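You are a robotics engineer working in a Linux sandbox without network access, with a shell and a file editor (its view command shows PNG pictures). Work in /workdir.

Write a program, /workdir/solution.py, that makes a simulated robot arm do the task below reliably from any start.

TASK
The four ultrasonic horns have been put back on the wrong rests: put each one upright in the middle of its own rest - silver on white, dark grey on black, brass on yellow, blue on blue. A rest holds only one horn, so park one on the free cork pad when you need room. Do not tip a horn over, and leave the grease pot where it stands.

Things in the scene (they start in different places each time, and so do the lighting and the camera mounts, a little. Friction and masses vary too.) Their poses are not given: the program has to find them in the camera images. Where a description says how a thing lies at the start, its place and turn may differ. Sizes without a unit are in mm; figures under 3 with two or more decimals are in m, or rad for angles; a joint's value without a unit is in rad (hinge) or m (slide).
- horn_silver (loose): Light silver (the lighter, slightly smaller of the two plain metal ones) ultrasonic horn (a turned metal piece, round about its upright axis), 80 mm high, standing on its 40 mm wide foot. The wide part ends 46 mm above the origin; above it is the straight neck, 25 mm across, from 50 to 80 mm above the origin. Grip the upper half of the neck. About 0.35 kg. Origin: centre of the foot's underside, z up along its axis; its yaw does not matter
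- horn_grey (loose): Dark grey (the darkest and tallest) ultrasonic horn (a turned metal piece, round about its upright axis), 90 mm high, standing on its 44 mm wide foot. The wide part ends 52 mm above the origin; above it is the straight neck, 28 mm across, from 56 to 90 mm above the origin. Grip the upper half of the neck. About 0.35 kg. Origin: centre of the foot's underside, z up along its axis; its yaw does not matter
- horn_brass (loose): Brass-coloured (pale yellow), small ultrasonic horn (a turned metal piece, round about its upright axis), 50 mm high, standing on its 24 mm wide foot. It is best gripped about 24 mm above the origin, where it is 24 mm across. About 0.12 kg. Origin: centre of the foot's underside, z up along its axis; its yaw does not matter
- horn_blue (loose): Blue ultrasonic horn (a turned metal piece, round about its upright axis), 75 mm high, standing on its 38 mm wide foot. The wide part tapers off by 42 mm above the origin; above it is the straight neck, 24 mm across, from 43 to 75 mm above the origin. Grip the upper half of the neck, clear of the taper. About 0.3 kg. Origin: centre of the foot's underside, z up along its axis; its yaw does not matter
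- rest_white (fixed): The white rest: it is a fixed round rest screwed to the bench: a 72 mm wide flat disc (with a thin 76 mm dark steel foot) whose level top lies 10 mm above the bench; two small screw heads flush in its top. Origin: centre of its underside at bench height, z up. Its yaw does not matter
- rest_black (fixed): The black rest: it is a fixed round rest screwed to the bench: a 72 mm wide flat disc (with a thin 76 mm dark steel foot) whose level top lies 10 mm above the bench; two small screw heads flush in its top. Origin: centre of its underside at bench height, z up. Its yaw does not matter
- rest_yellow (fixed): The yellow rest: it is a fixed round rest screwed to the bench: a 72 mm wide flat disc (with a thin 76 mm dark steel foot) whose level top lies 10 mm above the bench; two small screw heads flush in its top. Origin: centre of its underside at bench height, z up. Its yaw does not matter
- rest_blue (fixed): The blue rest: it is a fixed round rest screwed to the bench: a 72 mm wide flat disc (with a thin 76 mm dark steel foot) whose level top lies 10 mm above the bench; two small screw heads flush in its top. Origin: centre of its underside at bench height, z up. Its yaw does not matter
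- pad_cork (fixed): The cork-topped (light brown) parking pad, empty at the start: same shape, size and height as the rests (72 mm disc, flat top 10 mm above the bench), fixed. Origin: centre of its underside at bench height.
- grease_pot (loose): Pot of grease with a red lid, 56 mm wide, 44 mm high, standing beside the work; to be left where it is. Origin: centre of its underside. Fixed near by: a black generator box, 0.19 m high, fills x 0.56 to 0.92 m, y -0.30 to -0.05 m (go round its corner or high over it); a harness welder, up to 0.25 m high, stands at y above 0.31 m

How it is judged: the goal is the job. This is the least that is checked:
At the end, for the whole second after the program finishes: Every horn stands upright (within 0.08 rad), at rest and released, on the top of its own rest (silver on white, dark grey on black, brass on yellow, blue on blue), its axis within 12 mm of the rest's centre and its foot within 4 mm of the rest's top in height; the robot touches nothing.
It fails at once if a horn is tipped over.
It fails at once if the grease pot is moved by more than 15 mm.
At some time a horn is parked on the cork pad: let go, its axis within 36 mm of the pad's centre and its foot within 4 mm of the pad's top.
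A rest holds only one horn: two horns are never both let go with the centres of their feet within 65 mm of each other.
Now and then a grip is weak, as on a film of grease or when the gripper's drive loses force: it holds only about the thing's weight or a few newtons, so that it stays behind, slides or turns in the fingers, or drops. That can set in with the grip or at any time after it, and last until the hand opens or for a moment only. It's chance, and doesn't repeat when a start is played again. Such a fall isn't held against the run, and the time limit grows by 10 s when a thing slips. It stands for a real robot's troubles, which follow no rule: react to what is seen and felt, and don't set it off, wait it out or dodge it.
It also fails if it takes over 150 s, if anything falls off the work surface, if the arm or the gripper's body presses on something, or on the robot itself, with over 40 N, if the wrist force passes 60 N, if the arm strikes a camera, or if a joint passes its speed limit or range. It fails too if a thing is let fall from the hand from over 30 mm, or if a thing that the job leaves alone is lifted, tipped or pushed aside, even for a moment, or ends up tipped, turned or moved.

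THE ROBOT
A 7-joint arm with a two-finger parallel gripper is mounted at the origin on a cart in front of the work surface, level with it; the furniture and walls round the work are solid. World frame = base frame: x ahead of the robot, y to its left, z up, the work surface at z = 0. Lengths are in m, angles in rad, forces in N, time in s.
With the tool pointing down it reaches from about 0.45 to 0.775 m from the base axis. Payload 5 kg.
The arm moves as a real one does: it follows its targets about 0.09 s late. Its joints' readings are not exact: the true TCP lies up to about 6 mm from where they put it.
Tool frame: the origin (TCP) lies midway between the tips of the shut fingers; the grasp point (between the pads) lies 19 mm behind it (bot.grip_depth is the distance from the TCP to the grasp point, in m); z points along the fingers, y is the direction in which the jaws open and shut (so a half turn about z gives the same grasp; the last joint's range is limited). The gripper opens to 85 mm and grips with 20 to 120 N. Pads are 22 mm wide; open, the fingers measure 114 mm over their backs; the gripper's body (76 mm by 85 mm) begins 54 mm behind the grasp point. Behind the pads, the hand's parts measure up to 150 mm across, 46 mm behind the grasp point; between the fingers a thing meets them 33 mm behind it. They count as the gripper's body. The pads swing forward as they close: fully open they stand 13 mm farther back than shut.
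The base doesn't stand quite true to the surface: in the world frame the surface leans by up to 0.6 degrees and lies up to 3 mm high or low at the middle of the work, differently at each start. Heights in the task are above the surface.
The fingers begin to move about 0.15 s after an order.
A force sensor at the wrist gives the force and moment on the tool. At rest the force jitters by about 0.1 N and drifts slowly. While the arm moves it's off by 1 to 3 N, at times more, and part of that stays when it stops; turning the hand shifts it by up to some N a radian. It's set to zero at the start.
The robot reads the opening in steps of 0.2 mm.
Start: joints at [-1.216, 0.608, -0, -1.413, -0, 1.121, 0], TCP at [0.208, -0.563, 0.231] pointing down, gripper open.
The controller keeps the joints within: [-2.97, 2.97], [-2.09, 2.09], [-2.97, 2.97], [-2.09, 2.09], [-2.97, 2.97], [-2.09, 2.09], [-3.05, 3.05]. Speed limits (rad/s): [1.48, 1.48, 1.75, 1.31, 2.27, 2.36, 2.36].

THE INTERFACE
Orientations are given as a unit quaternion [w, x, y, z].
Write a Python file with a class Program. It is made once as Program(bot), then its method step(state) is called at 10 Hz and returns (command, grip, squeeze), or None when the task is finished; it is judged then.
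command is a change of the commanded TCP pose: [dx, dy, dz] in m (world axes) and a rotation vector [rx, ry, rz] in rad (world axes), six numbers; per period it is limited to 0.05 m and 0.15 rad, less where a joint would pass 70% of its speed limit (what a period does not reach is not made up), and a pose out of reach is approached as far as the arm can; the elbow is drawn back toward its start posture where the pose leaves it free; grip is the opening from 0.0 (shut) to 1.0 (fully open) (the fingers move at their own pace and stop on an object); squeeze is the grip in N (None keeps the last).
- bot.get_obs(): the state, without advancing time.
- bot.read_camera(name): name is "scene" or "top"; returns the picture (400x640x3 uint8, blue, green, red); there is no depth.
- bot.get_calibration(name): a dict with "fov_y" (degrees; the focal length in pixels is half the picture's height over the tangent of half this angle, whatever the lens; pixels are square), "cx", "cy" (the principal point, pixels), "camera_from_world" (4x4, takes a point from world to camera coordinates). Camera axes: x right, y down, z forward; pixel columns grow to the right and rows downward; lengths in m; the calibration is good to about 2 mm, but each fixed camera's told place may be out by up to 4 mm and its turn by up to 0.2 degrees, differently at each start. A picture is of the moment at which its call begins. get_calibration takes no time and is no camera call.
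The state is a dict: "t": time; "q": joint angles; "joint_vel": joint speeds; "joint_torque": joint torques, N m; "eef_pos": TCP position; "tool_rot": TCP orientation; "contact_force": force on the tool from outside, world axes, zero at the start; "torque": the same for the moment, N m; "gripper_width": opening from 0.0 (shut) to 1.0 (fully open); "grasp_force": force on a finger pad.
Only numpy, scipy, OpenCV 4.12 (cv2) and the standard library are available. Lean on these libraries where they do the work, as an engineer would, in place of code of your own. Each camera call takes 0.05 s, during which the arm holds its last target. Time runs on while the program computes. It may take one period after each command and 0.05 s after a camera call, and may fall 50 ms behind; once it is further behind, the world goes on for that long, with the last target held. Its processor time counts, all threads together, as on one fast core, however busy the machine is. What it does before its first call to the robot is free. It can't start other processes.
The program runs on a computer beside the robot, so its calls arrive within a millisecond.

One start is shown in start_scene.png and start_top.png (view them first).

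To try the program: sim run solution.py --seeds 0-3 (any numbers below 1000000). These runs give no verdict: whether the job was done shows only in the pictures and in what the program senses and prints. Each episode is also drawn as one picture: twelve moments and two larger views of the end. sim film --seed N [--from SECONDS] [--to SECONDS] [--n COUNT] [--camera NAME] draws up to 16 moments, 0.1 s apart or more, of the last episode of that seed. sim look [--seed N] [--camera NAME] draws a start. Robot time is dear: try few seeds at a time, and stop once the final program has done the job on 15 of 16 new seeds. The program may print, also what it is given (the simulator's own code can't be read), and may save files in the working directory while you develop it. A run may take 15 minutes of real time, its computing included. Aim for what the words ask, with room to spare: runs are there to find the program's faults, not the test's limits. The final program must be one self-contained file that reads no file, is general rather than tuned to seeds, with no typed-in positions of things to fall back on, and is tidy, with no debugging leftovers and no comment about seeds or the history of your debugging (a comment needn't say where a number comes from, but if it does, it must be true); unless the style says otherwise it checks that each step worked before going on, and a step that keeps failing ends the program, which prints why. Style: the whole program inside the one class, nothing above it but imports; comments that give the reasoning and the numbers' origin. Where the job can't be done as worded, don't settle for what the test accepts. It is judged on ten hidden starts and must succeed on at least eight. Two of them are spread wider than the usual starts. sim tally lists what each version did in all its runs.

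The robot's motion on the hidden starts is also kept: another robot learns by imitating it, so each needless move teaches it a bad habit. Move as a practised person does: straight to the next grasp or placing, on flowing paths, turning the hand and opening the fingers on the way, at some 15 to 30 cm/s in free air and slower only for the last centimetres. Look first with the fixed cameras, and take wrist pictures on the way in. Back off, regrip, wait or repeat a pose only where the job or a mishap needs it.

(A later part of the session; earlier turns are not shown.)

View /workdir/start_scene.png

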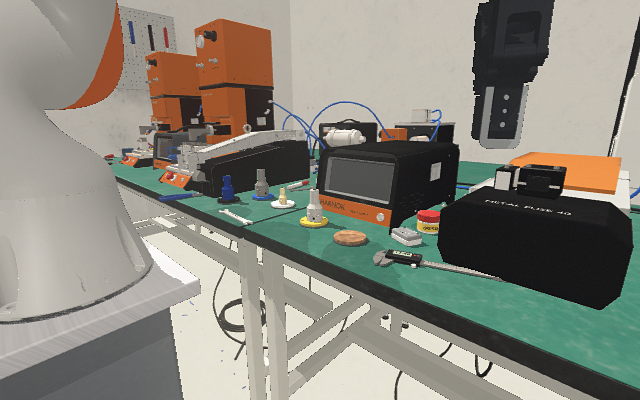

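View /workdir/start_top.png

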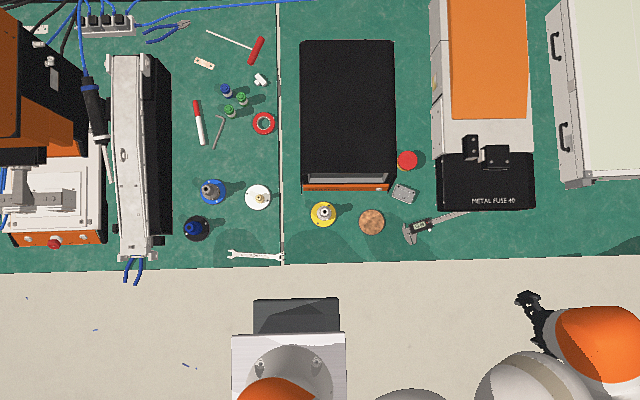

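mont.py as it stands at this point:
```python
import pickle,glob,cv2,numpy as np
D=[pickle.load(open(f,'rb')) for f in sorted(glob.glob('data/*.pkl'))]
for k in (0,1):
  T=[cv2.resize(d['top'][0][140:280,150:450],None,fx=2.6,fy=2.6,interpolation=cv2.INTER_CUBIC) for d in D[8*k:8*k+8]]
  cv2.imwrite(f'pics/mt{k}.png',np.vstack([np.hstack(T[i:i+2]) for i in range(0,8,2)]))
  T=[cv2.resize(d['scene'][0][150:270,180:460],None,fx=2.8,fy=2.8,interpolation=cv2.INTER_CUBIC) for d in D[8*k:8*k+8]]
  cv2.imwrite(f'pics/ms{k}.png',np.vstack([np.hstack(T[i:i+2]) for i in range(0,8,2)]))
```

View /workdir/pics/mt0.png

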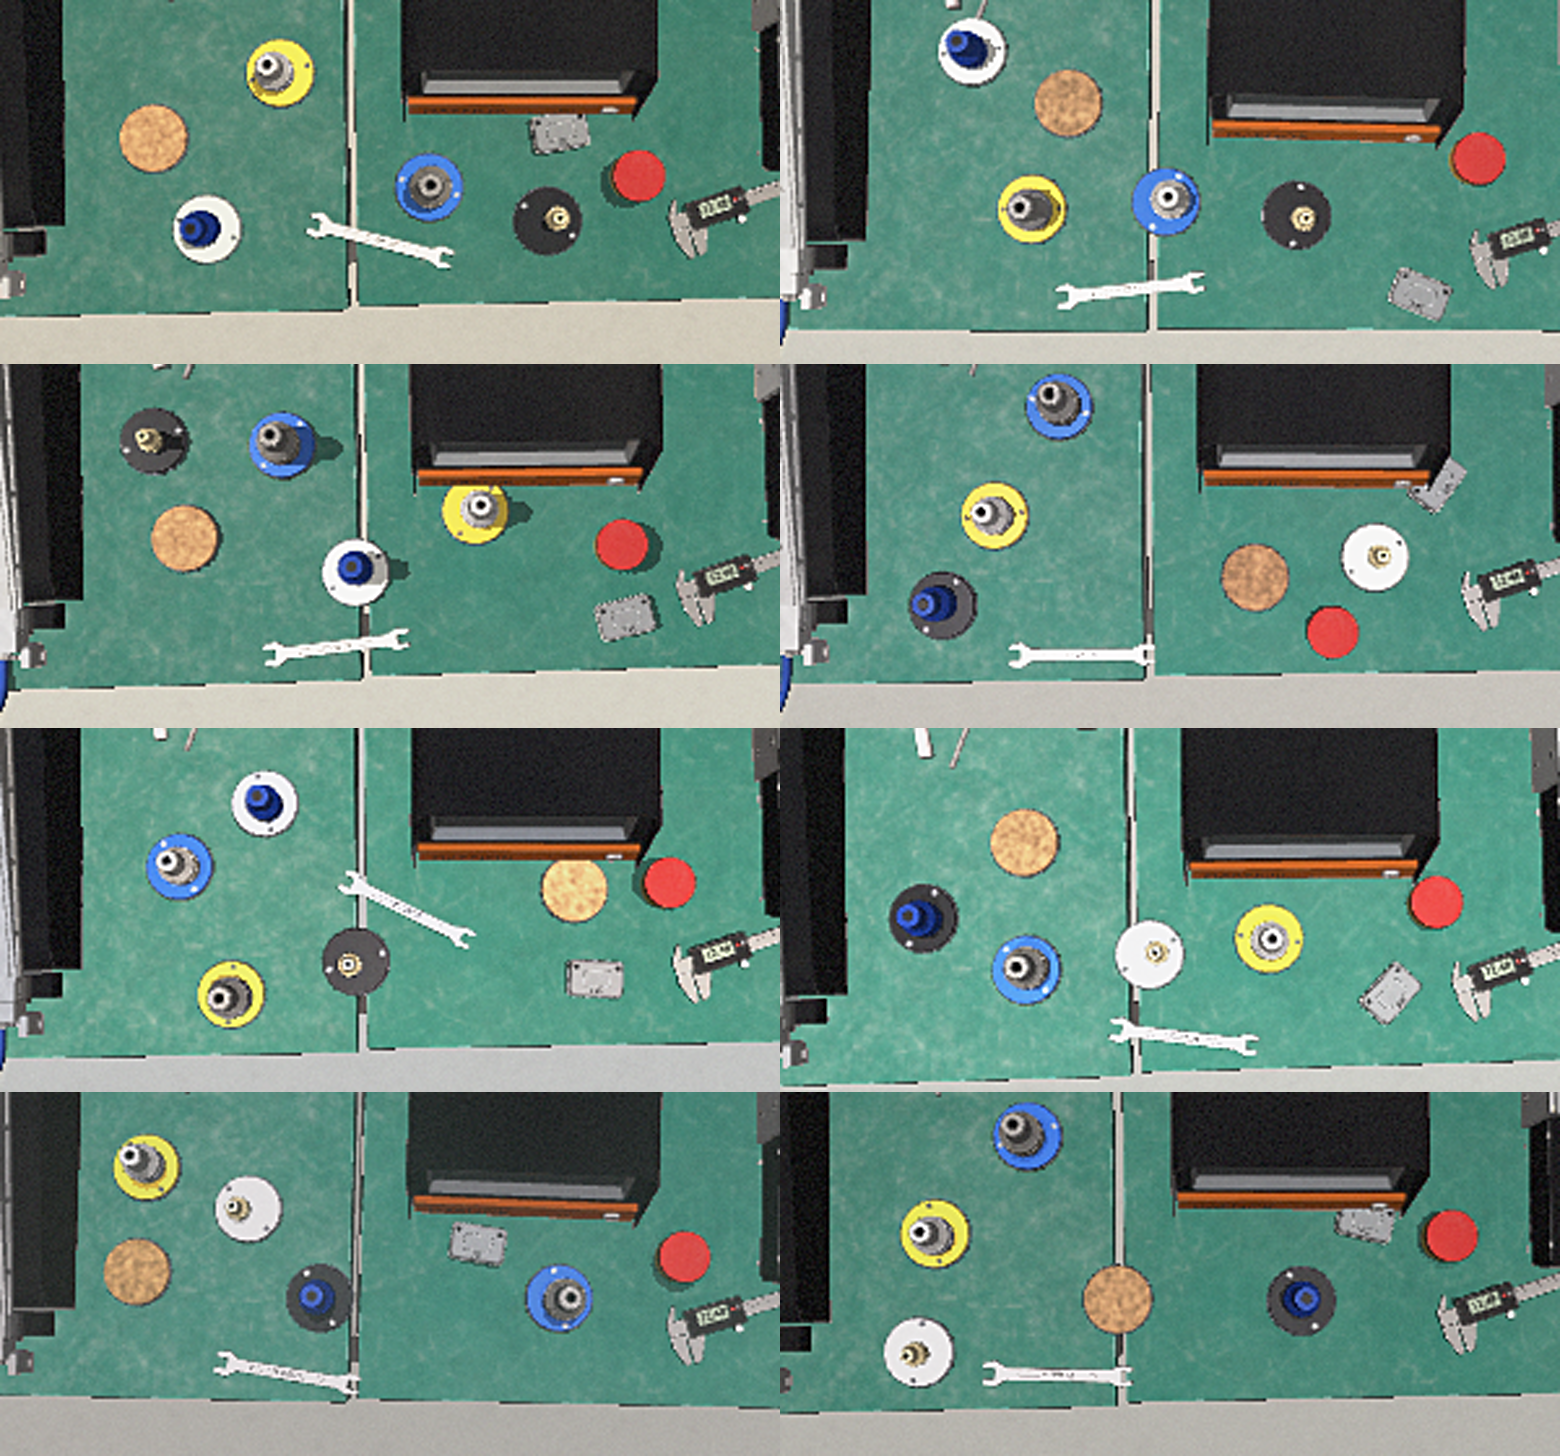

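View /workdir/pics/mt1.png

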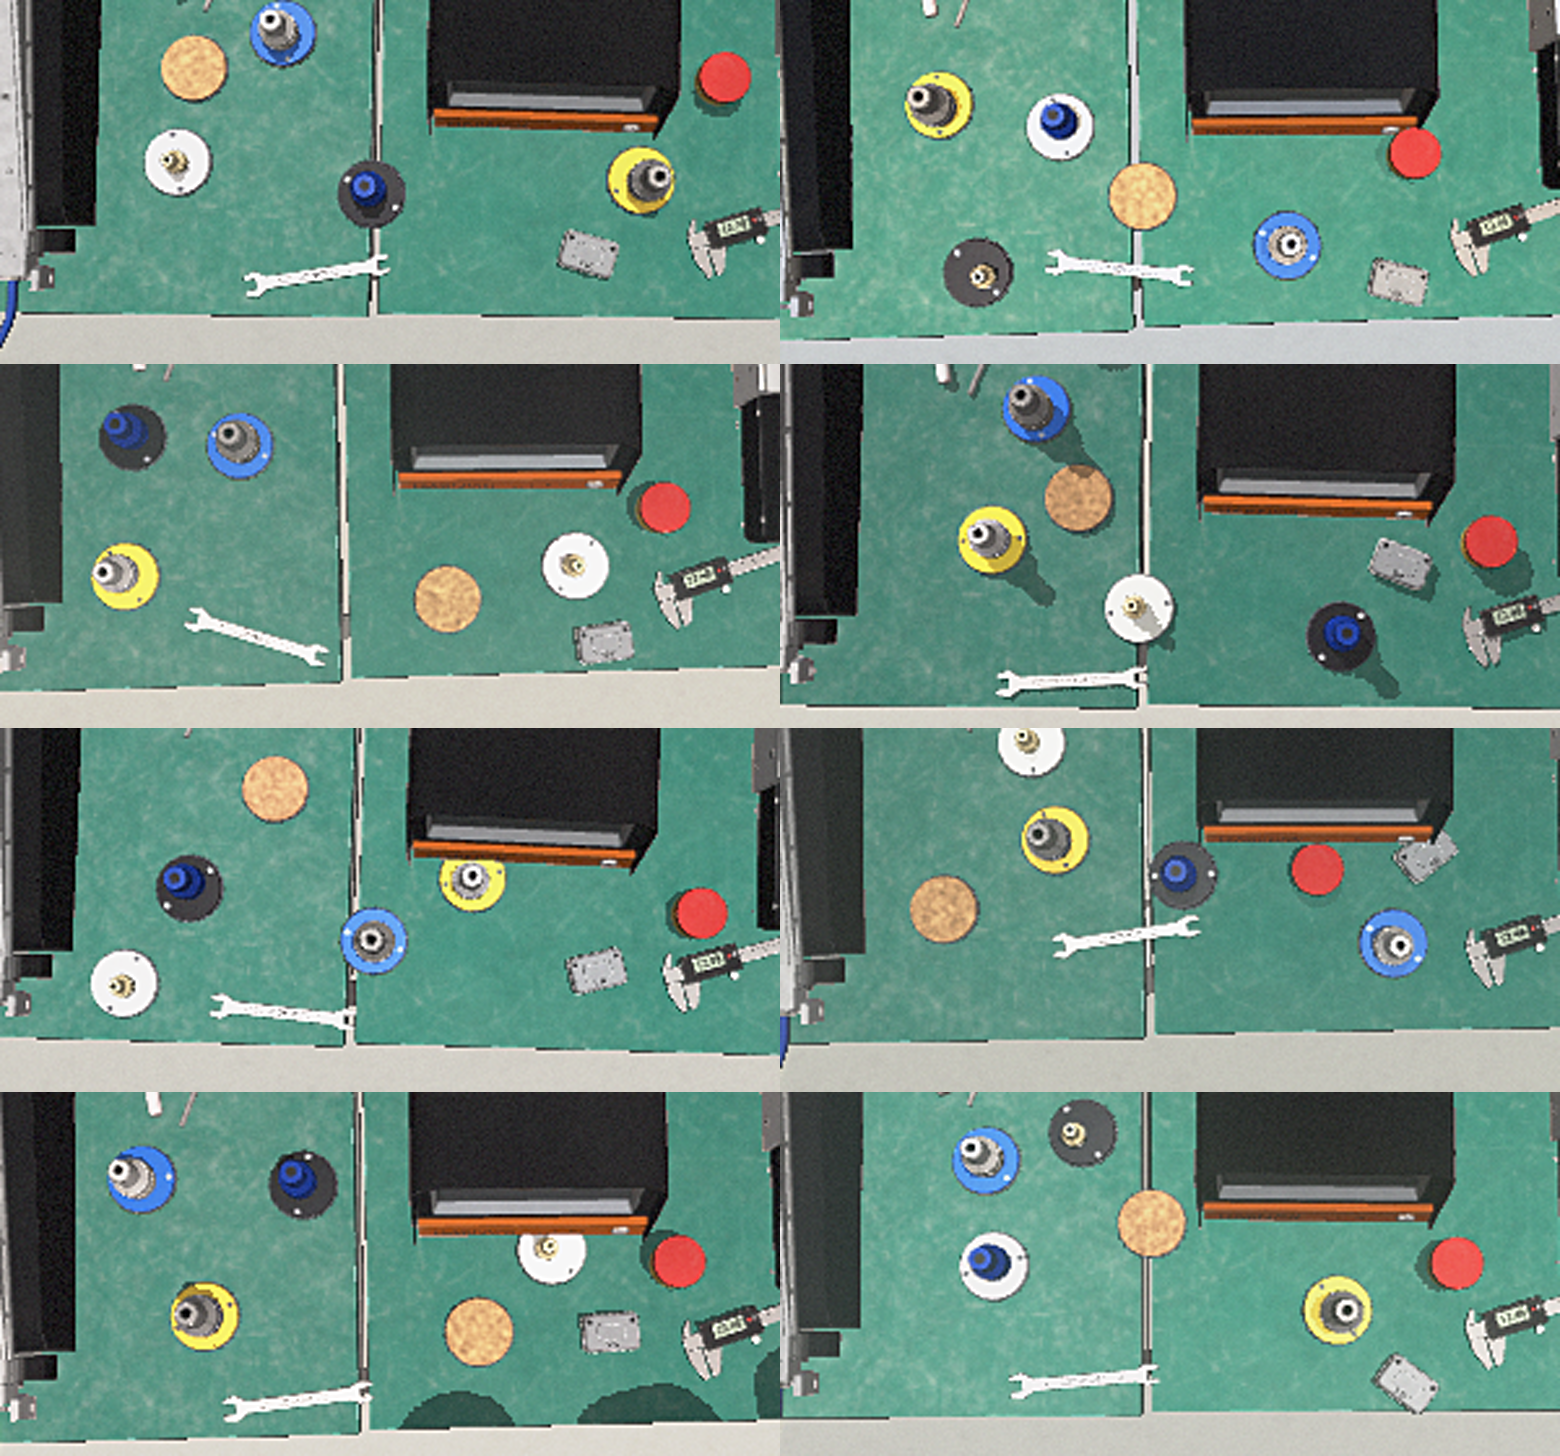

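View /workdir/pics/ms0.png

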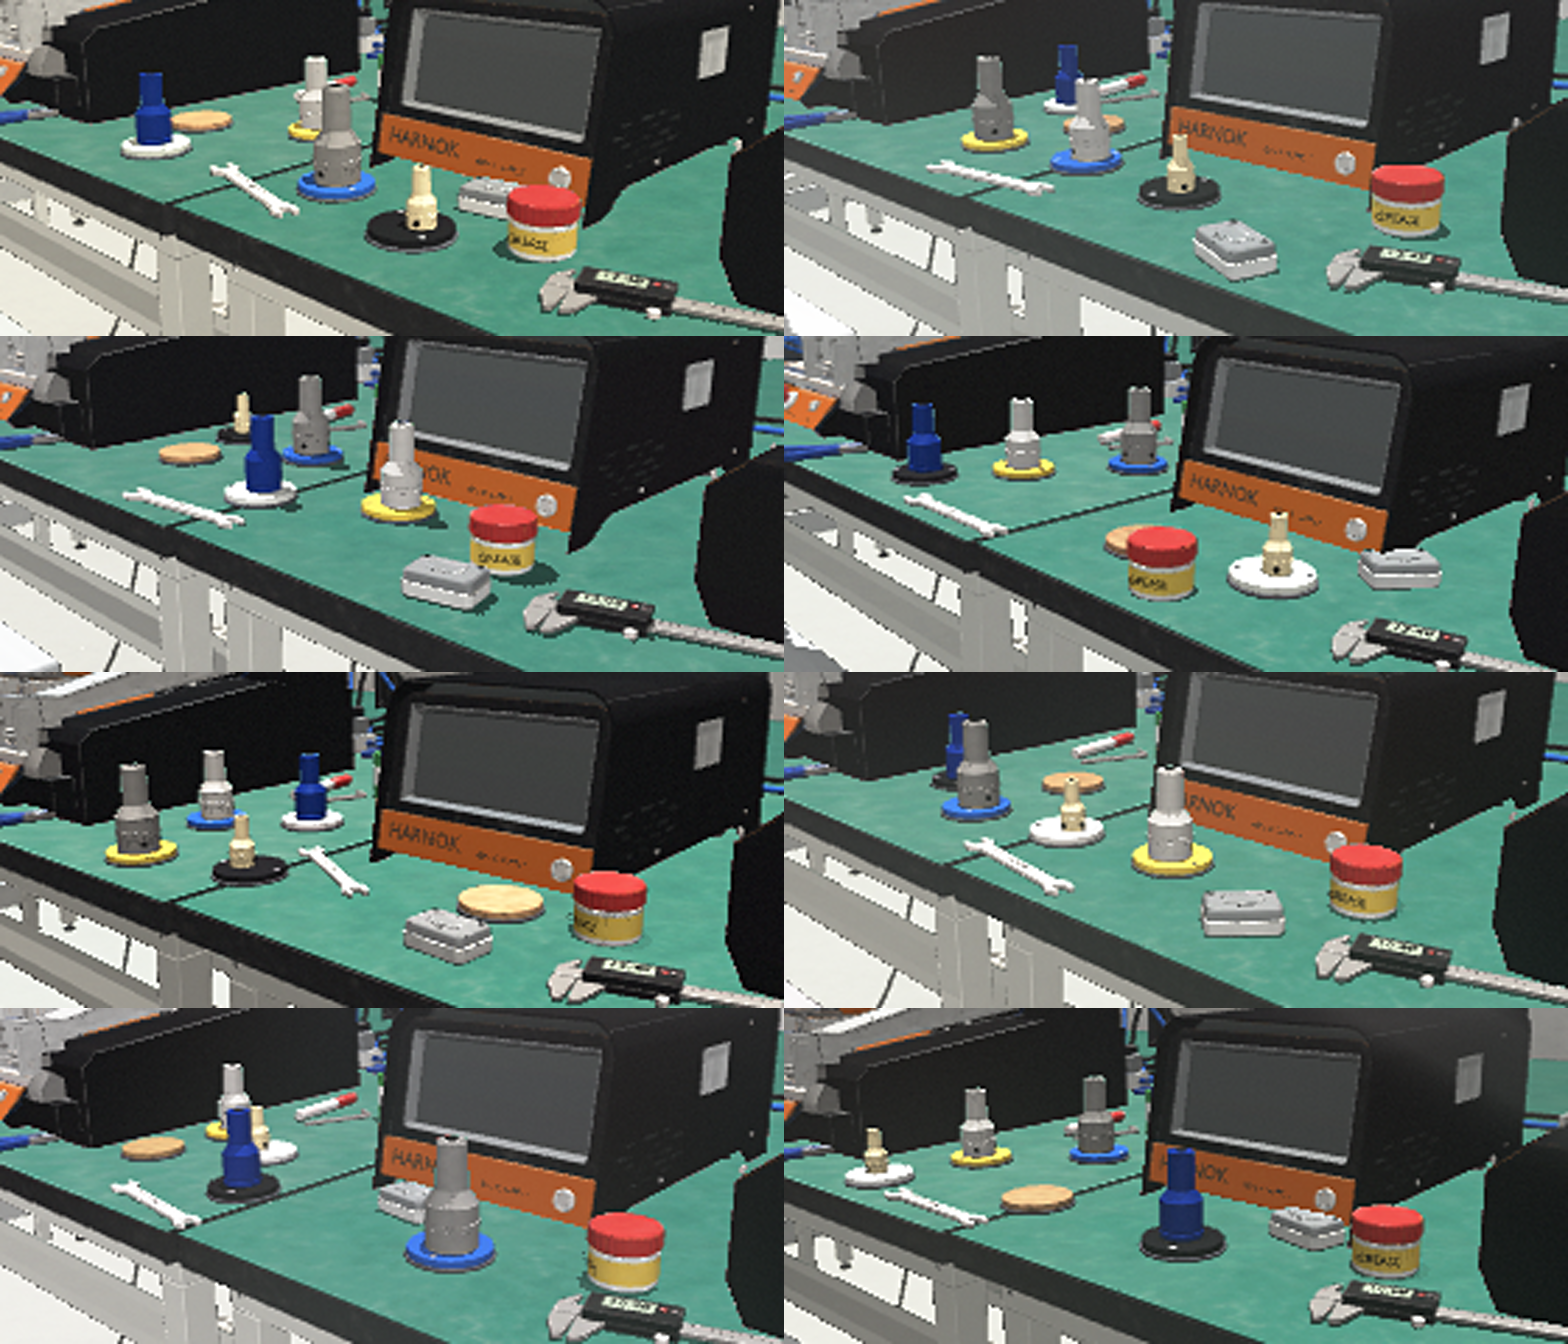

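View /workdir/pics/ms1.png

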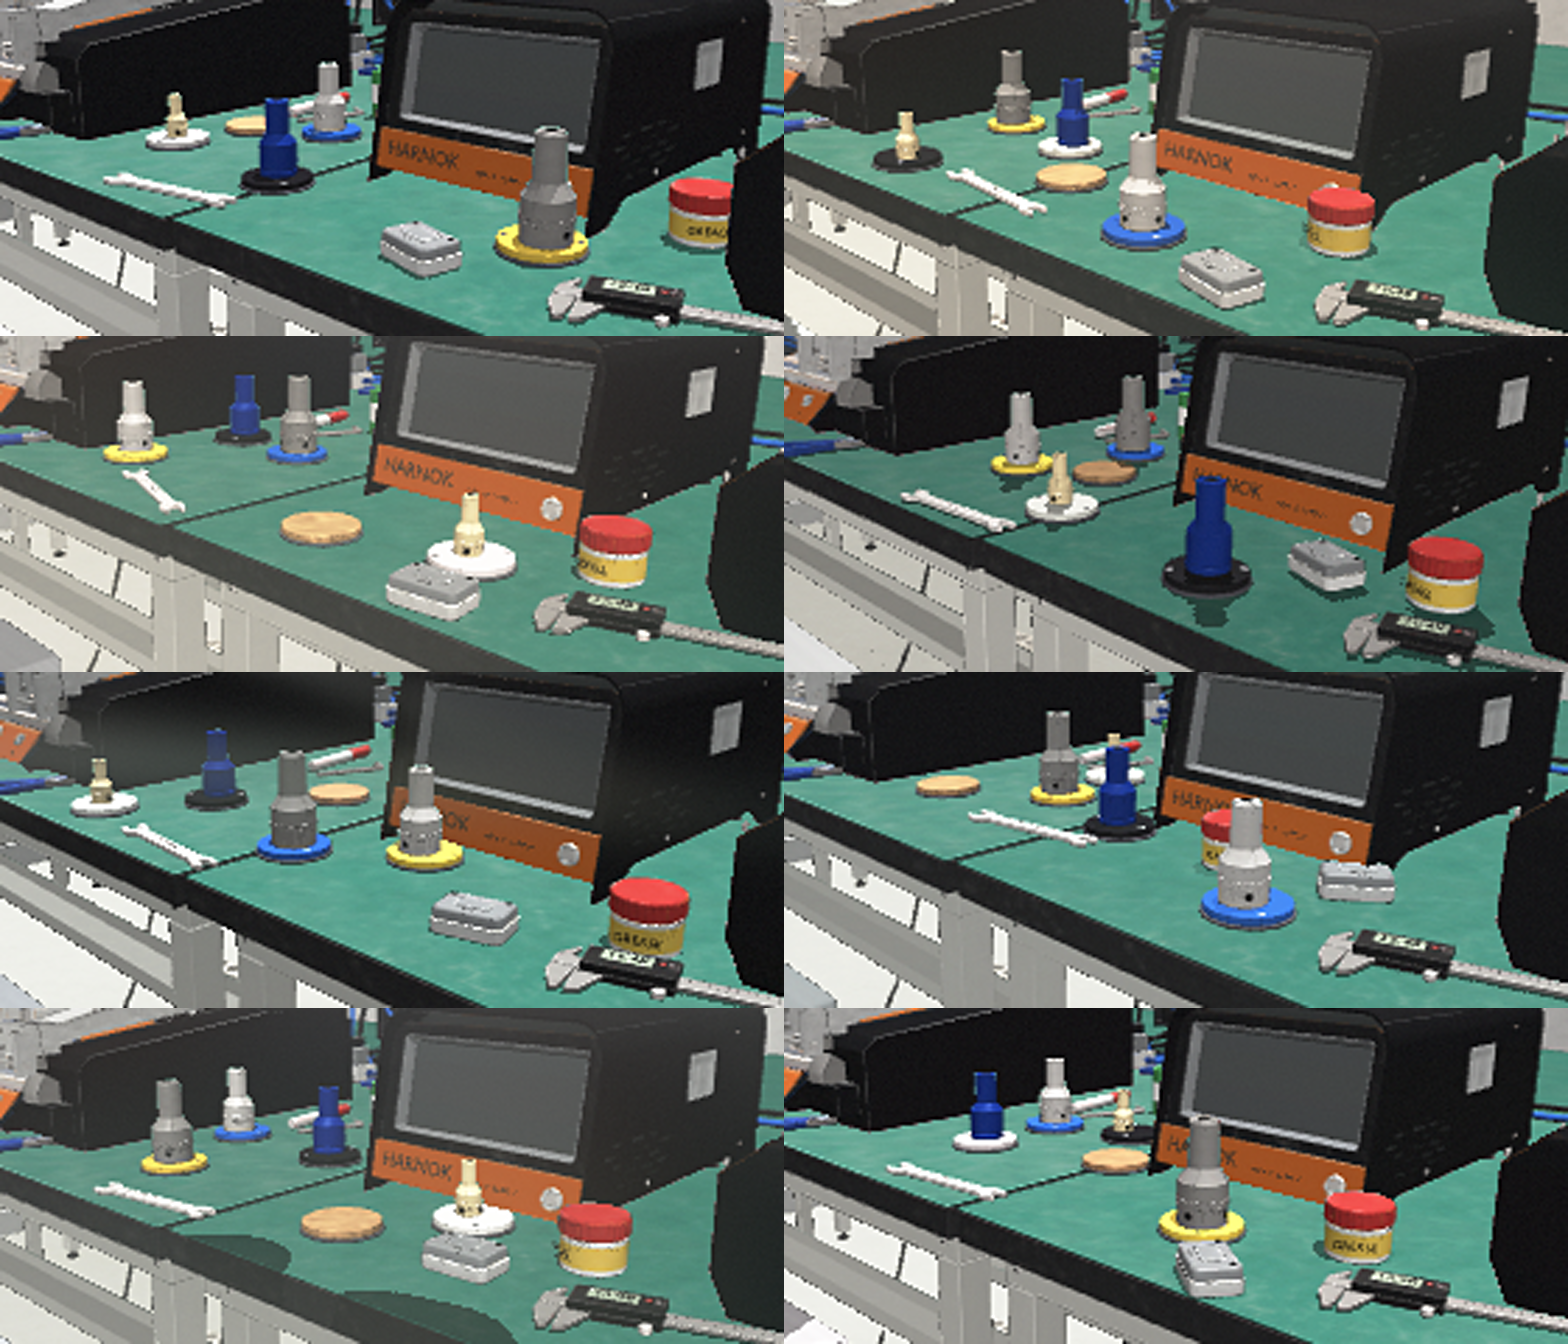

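```bash
cd /workdir; cat > util.py <<'E'
import pickle,glob,cv2,numpy as np
D=[pickle.load(open(f,'rb')) for f in sorted(glob.glob('data/*.pkl'))]
def KP(c):
    f=200/np.tan(np.radians(c['fov_y'])/2)
    return np.array([[f,0,c['cx']],[0,f,c['cy']],[0,0,1]])@c['camera_from_world'][:3]
def proj(c,X):
    P=KP(c);u=np.asarray(X)@P[:,:3].T+P[:,3];return u[...,:2]/u[...,2:]
def rect(img,c,z,x0=.85,y0=.40,res=.001,w=850,h=550):
    A=np.array([[0,-res,x0],[-res,0,y0],[0,0,z],[0,0,1]])
    return cv2.warpPerspective(img,KP(c)@A,(w,h),flags=cv2.INTER_CUBIC|cv2.WARP_INVERSE_MAP)
E
cat > a.py <<'E'
from util import *
for d in D:
    print([np.round(np.linalg.inv(d[n][1]['camera_from_world'])[:3,3],3) for n in('top','scene')])
T=[]
for i in (2,12,14,13):
    r=rect(*D[i]['top'],.01)
    for x in np.arange(.4,.85,.1): cv2.line(r,(0,int((.85-x)*1000)),(850,int((.85-x)*1000)),(255,0,255),1); cv2.putText(r,f'{x:.1f}',(0,int((.85-x)*1000)),0,.5,(0,255,255))
    for y in np.arange(-.4,.4,.1): cv2.line(r,(int((.4-y)*1000),0),(int((.4-y)*1000),550),(255,0,255),1); cv2.putText(r,f'{y:.1f}',(int((.4-y)*1000),540),0,.5,(0,0,255))
    T.append(r)
cv2.imwrite('pics/a.png',np.vstack([np.hstack(T[:2]),np.hstack(T[2:])]))
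cv2.imwrite('pics/b.png',np.vstack([cv2.resize(D[12]['scene'][0][135:255,230:470],None,fx=6,fy=6,interpolation=cv2.INTER_NEAREST),cv2.resize(D[12]['top'][0][150:270,170:410],None,fx=6,fy=6,interpolation=cv2.INTER_NEAREST)]))
print(np.std(D[0]['top'][0].astype(float)-D[0]['top2']))
E
python3 a.py
```

View /workdir/pics/a.png

View /workdir/pics/b.png

```text
[array([ 0.448, -0.07 ,  1.349]), array([-0.055, -0.63 ,  0.262])]
[array([ 0.435, -0.067,  1.354]), array([-0.072, -0.65 ,  0.252])]
[array([ 0.419, -0.087,  1.375]), array([-0.077, -0.652,  0.257])]
[array([ 0.423, -0.082,  1.367]), array([-0.07 , -0.64 ,  0.257])]
[array([ 0.413, -0.084,  1.375]), array([-0.066, -0.624,  0.249])]
[array([ 0.447, -0.07 ,  1.35 ]), array([-0.059, -0.627,  0.284])]
[array([ 0.431, -0.094,  1.378]), array([-0.053, -0.623,  0.284])]
[array([ 0.433, -0.072,  1.346]), array([-0.087, -0.645,  0.245])]
[array([ 0.418, -0.073,  1.372]), array([-0.073, -0.616,  0.259])]
[array([ 0.416, -0.063,  1.366]), array([-0.087, -0.63 ,  0.276])]
[array([ 0.434, -0.08 ,  1.381]), array([-0.083, -0.63 ,  0.255])]
[array([ 0.409, -0.069,  1.343]), array([-0.085, -0.624,  0.272])]
[array([ 0.409, -0.073,  1.379]), array([-0.057, -0.633,  0.27 ])]
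[array([ 0.444, -0.09 ,  1.354]), array([-0.065, -0.633,  0.258])]
[array([ 0.406, -0.073,  1.345]), array([-0.067, -0.633,  0.251])]
[array([ 0.413, -0.098,  1.342]), array([-0.09 , -0.637,  0.244])]
4.059303189718763
```

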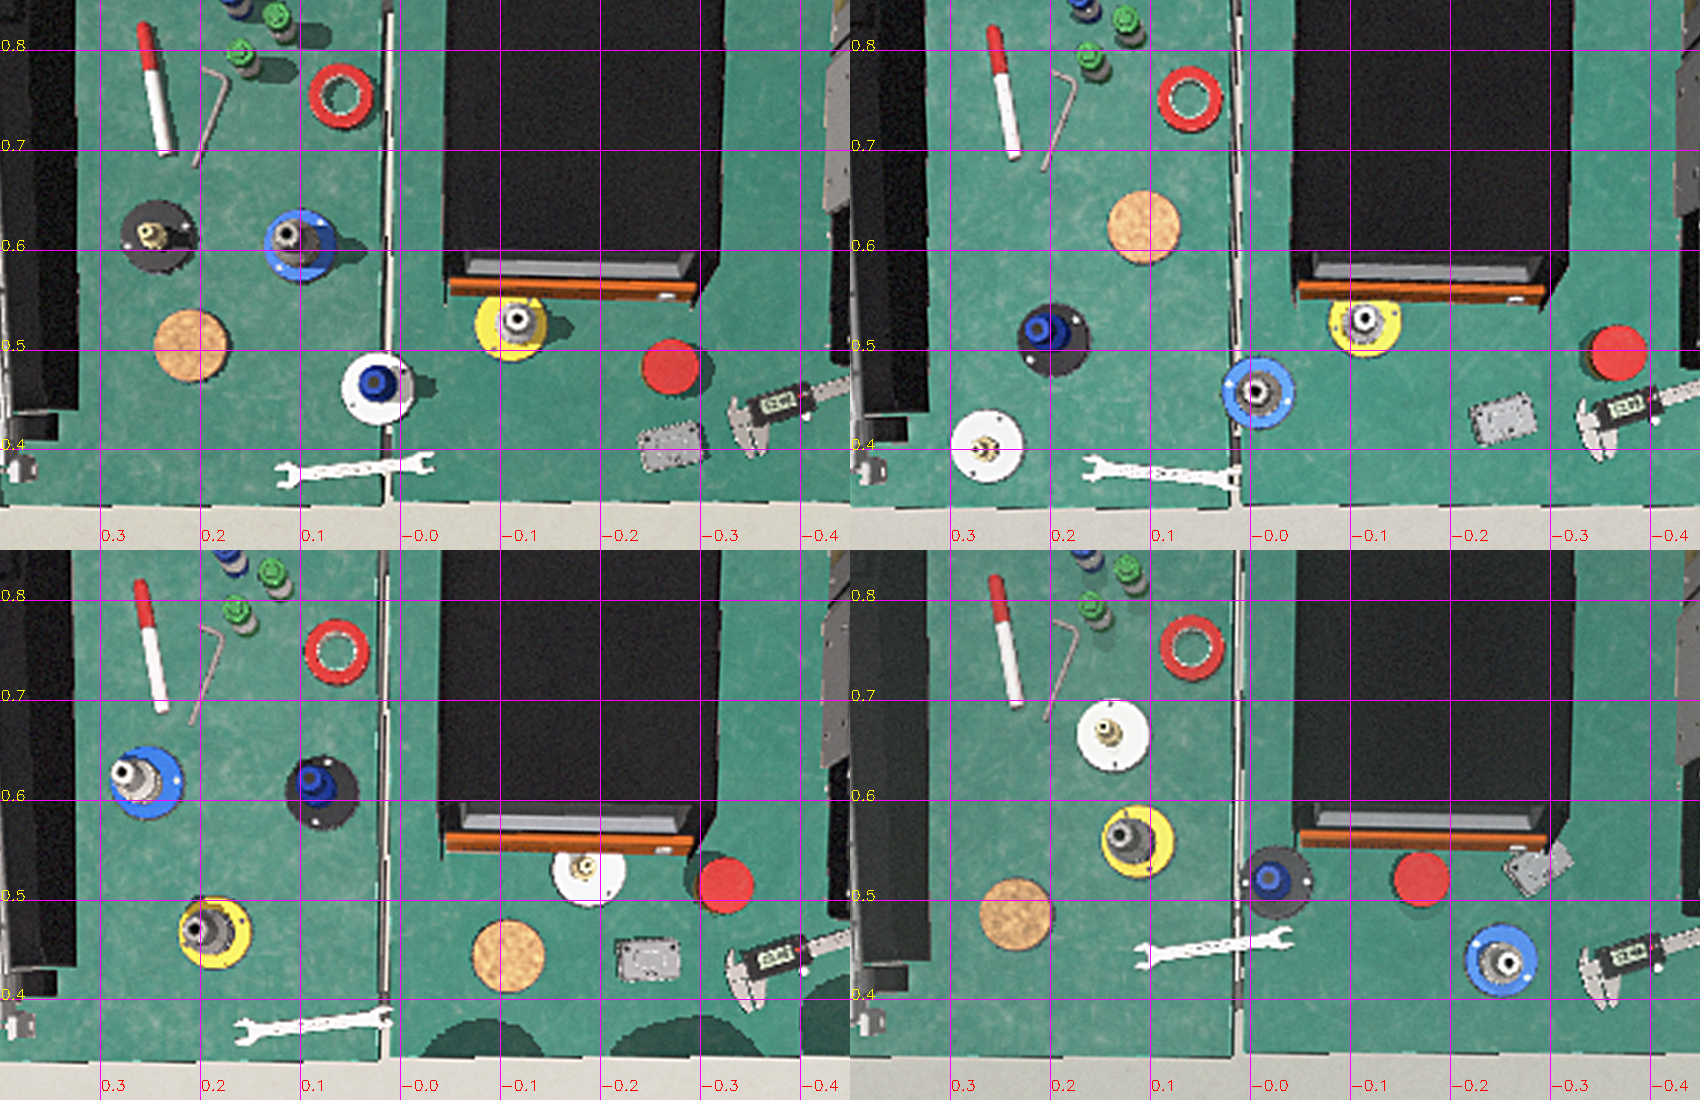

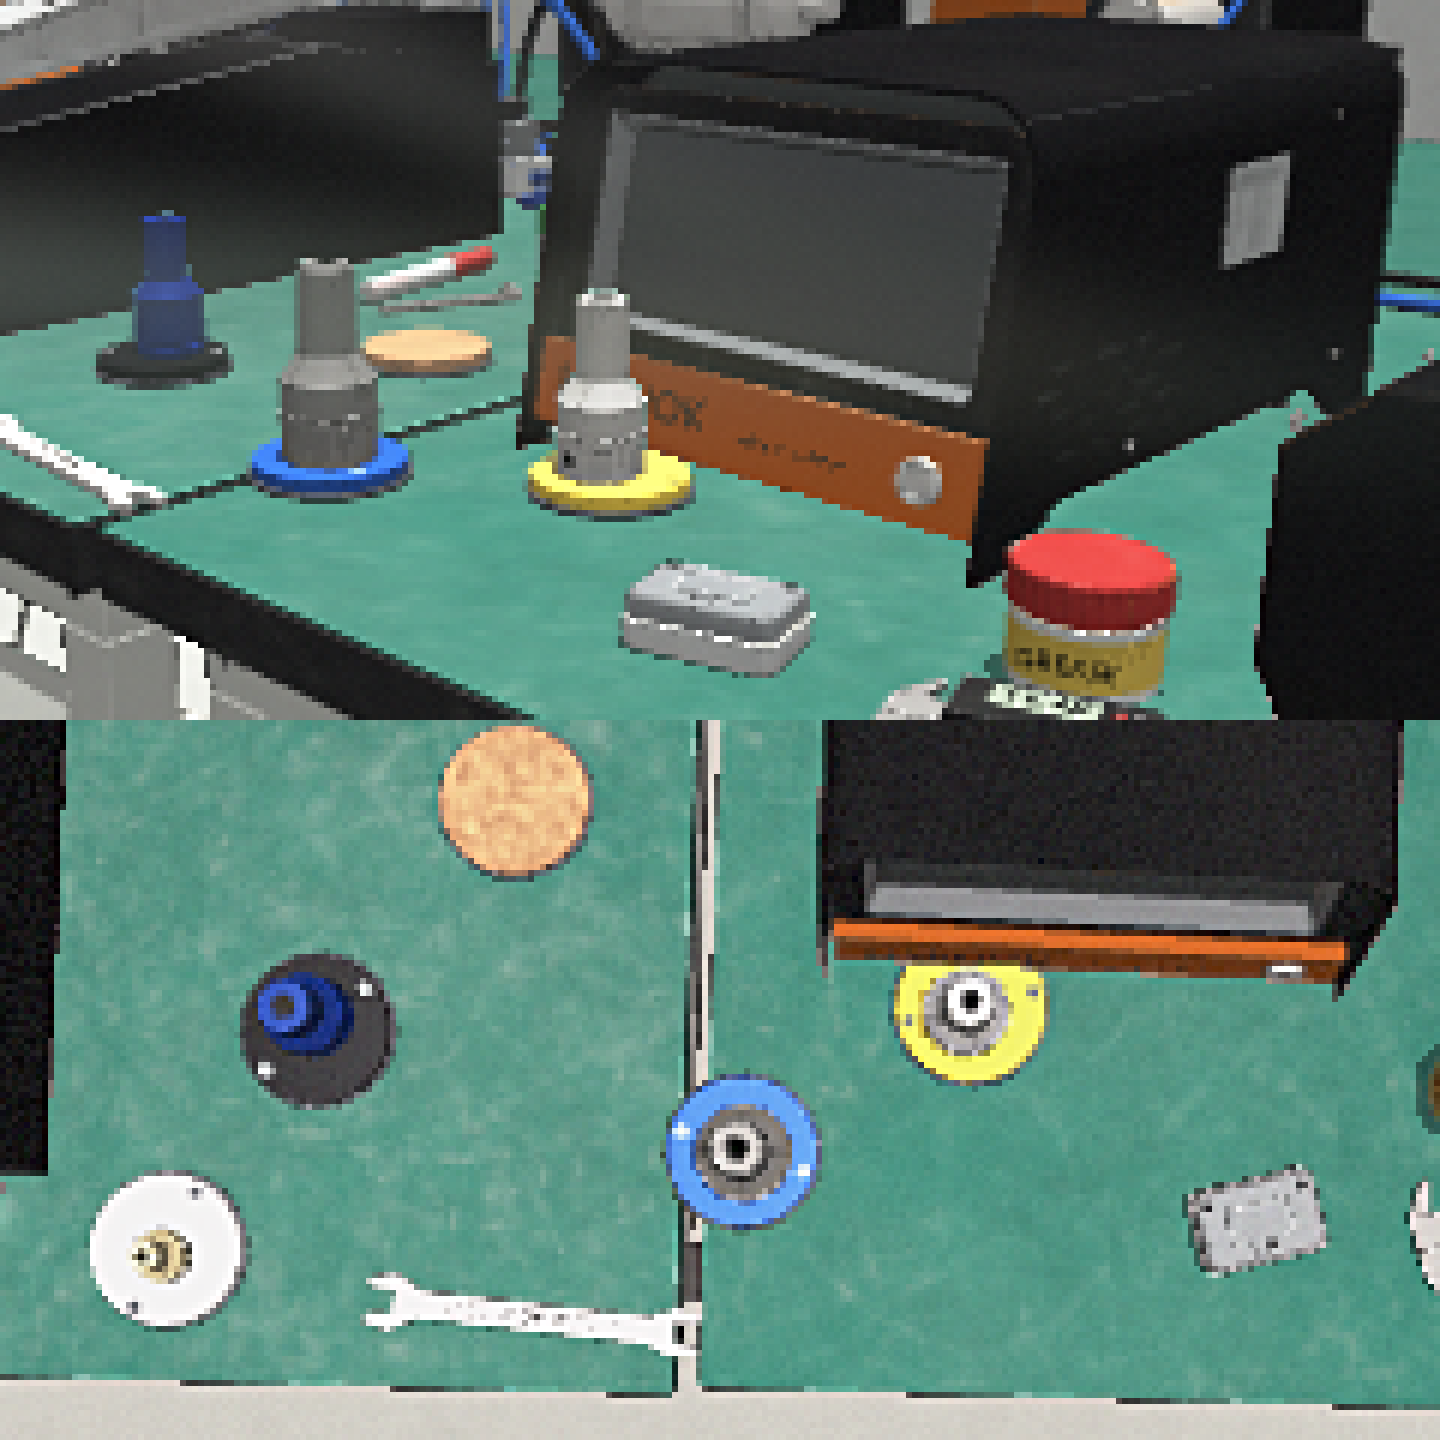

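```bash
cd /workdir; cat > p1.py <<'E'
from util import *
import time
X0,Y0,W,H=.80,.38,800,500
def ring(a,b,n=50):
    r=np.hypot(*np.mgrid[-n:n+1,-n:n+1]);k=((r>=a)&(r<b)).astype('f');return k/k.sum()
def classes(im):
    h,s,v=cv2.split(cv2.cvtColor(im.astype('f')/255,cv2.COLOR_BGR2HSV))
    bench=(h>130)&(h<185)&(s>.22)&(v>.15)
    lvl=np.median(v[bench])
    return bench,dict(white=(s<.18)&(v>1.2*lvl),black=(v<.75*lvl)&~bench&(s<.4),yellow=(h>45)&(h<70)&(s>.4),blue=(h>200)&(h<235)&(s>.45)&(v>.9*lvl),cork=(h>20)&(h<45)&(s>.25)&(s<.68)),lvl
if __name__=='__main__':
  for i,d in enumerate(D):
    im=rect(*d['top'],.01,X0,Y0,.001,W,H)
    b,C,lvl=classes(im)
    out=[]
    for k,m in C.items():
        sc=cv2.filter2D(m.astype('f'),-1,ring(28,35)-ring(39,46))
        _,mx,_,(u,v)=cv2.minMaxLoc(sc)
        cv2.circle(sc,(u,v),40,0,-1)
        r=ring(26,32)>0
        col=np.median(im[v-50:v+51,u-50:u+51][r],0)
        hsv=cv2.cvtColor(col.astype('f')[None,None]/255,cv2.COLOR_BGR2HSV)[0,0]
        out.append(f'{k} {X0-v/1e3:.3f},{Y0-u/1e3:+.3f} {mx:.2f}/{sc.max():.2f} [{hsv[0]:.0f} {hsv[1]:.2f} {hsv[2]/lvl:.2f}]')
    print(i,f'{lvl:.2f}',' | '.join(out))
E
python3 p1.py
cat > a.py <<'E'
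from util import *
from p1 import *
T=[]
for d in D[:12]:
    im=rect(*d['top'],.01,X0,Y0,.001,W,H);b,C,l=classes(im);row=[]
    for k,m in C.items():
        _,mx,_,(u,v)=cv2.minMaxLoc(cv2.filter2D(m.astype('f'),-1,ring(28,35)-ring(39,46)))
        if k!='cork': row.append(cv2.resize(im[v-50:v+50,u-50:u+50],None,fx=2,fy=2))
    T.append(np.hstack(row))
cv2.imwrite('pics/a.png',np.hstack([np.vstack(T[:6]),np.vstack(T[6:])]))
E
python3 a.py
```

View /workdir/pics/a.png

```text
0 0.52 white 0.428,+0.173 0.96/0.34 [60 0.04 1.81] | black 0.431,-0.192 0.95/0.34 [0 0.00 0.40] | yellow 0.595,+0.092 0.95/0.12 [58 0.61 1.85] | blue 0.469,-0.066 0.95/0.14 [216 0.68 1.74] | cork 0.527,+0.229 1.00/0.12 [31 0.48 1.72]
1 0.56 white 0.648,+0.213 0.93/0.25 [60 0.01 1.72] | black 0.468,-0.142 0.94/0.33 [300 0.03 0.44] | yellow 0.475,+0.144 0.96/0.11 [58 0.58 1.74] | blue 0.484,-0.002 0.90/0.14 [217 0.67 1.60] | cork 0.591,+0.106 1.00/0.10 [29 0.45 1.42]
2 0.55 white 0.462,+0.023 0.86/0.27 [60 0.00 1.78] | black 0.614,+0.240 0.95/0.34 [330 0.02 0.59] | yellow 0.524,-0.110 0.81/0.14 [56 0.63 1.77] | blue 0.606,+0.102 0.87/0.14 [218 0.63 1.69] | cork 0.505,+0.210 1.00/0.14 [30 0.47 1.65]
3 0.57 white 0.471,-0.240 0.97/0.29 [0 0.00 1.70] | black 0.424,+0.234 0.83/0.31 [255 0.04 0.64] | yellow 0.522,+0.177 0.94/0.13 [56 0.54 1.71] | blue 0.642,+0.106 0.92/0.12 [218 0.61 1.60] | cork 0.450,-0.108 0.96/0.12 [25 0.45 1.39]
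4 0.62 white 0.617,+0.118 0.96/0.30 [240 0.01 1.53] | black 0.441,+0.017 0.90/0.35 [320 0.03 0.57] | yellow 0.406,+0.156 0.97/0.11 [60 0.55 1.53] | blue 0.548,+0.212 0.94/0.12 [216 0.67 1.53] | cork 0.515,-0.223 0.71/0.12 [42 0.40 1.51]
5 0.65 white 0.467,-0.004 0.92/0.38 [0 0.00 1.46] | black 0.513,+0.239 0.93/0.36 [260 0.04 0.42] | yellow 0.480,-0.132 0.97/0.11 [60 0.58 1.47] | blue 0.454,+0.129 0.94/0.13 [212 0.64 1.48] | cork 0.591,+0.128 0.98/0.07 [33 0.43 1.42]
6 0.55 white 0.552,+0.132 0.97/0.29 [330 0.01 1.61] | black 0.454,+0.049 0.86/0.33 [180 0.05 0.56] | yellow 0.596,+0.247 0.89/0.12 [59 0.57 1.62] | blue 0.461,-0.215 0.91/0.14 [218 0.63 1.58] | cork 0.479,+0.252 1.00/0.14 [31 0.45 1.40]
7 0.53 white 0.403,+0.228 0.96/0.26 [330 0.01 1.73] | black 0.450,-0.182 0.94/0.33 [300 0.01 0.55] | yellow 0.531,+0.210 0.97/0.13 [59 0.61 1.75] | blue 0.635,+0.112 0.90/0.12 [219 0.69 1.70] | cork 0.456,+0.016 1.00/0.12 [29 0.46 1.49]
8 0.59 white 0.514,+0.232 0.96/0.28 [0 0.00 1.61] | black 0.481,+0.016 0.91/0.35 [300 0.04 0.52] | yellow 0.500,-0.278 0.76/0.14 [57 0.59 1.60] | blue 0.659,+0.120 0.90/0.13 [217 0.60 1.58] | cork 0.618,+0.217 0.96/0.12 [35 0.42 1.59]
9 0.65 white 0.564,+0.093 0.97/0.33 [220 0.01 1.48] | black 0.406,+0.183 0.95/0.36 [345 0.04 0.55] | yellow 0.591,+0.226 0.83/0.13 [61 0.53 1.47] | blue 0.427,-0.152 0.94/0.12 [215 0.62 1.43] | cork 0.486,+0.005 0.92/0.12 [38 0.43 1.44]
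10 0.57 white 0.462,-0.242 0.99/0.28 [0 0.00 1.71] | black 0.617,+0.243 0.85/0.35 [180 0.06 0.46] | yellow 0.465,+0.256 0.86/0.13 [58 0.56 1.70] | blue 0.606,+0.127 0.92/0.16 [217 0.65 1.61] | cork 0.429,-0.098 0.99/0.11 [32 0.44 1.55]
11 0.53 white 0.442,+0.017 0.95/0.45 [45 0.02 1.81] | black 0.412,-0.199 0.94/0.34 [300 0.04 0.37] | yellow 0.514,+0.175 0.97/0.12 [58 0.63 1.83] | blue 0.658,+0.132 0.85/0.18 [213 0.67 1.51] | cork 0.560,+0.083 1.00/0.11 [29 0.46 1.49]
12 0.60 white 0.405,+0.264 0.97/0.28 [0 0.00 1.61] | black 0.512,+0.197 0.87/0.33 [240 0.04 0.45] | yellow 0.529,-0.115 0.69/0.12 [60 0.55 1.62] | blue 0.458,-0.007 0.93/0.14 [213 0.58 1.63] | cork 0.624,+0.107 0.99/0.10 [31 0.42 1.57]
13 0.56 white 0.666,+0.137 0.97/0.28 [60 0.01 1.72] | black 0.518,-0.028 0.89/0.34 [180 0.02 0.64] | yellow 0.559,+0.114 0.88/0.12 [56 0.55 1.72] | blue 0.440,-0.251 0.93/0.14 [216 0.61 1.64] | cork 0.486,+0.235 1.00/0.13 [30 0.44 1.52]
14 0.58 white 0.529,-0.189 0.61/0.36 [0 0.00 1.66] | black 0.608,+0.079 0.87/0.33 [255 0.06 0.45] | yellow 0.468,+0.187 0.79/0.11 [57 0.58 1.66] | blue 0.619,+0.256 0.79/0.15 [217 0.71 1.57] | cork 0.444,-0.108 0.98/0.15 [33 0.44 1.58]
15 0.65 white 0.502,+0.179 0.94/0.39 [0 0.00 1.46] | black 0.643,+0.082 0.96/0.33 [180 0.03 0.56] | yellow 0.451,-0.190 0.83/0.13 [60 0.43 1.47] | blue 0.617,+0.190 0.91/0.13 [212 0.62 1.45] | cork 0.546,+0.009 0.99/0.15 [33 0.43 1.43]
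```

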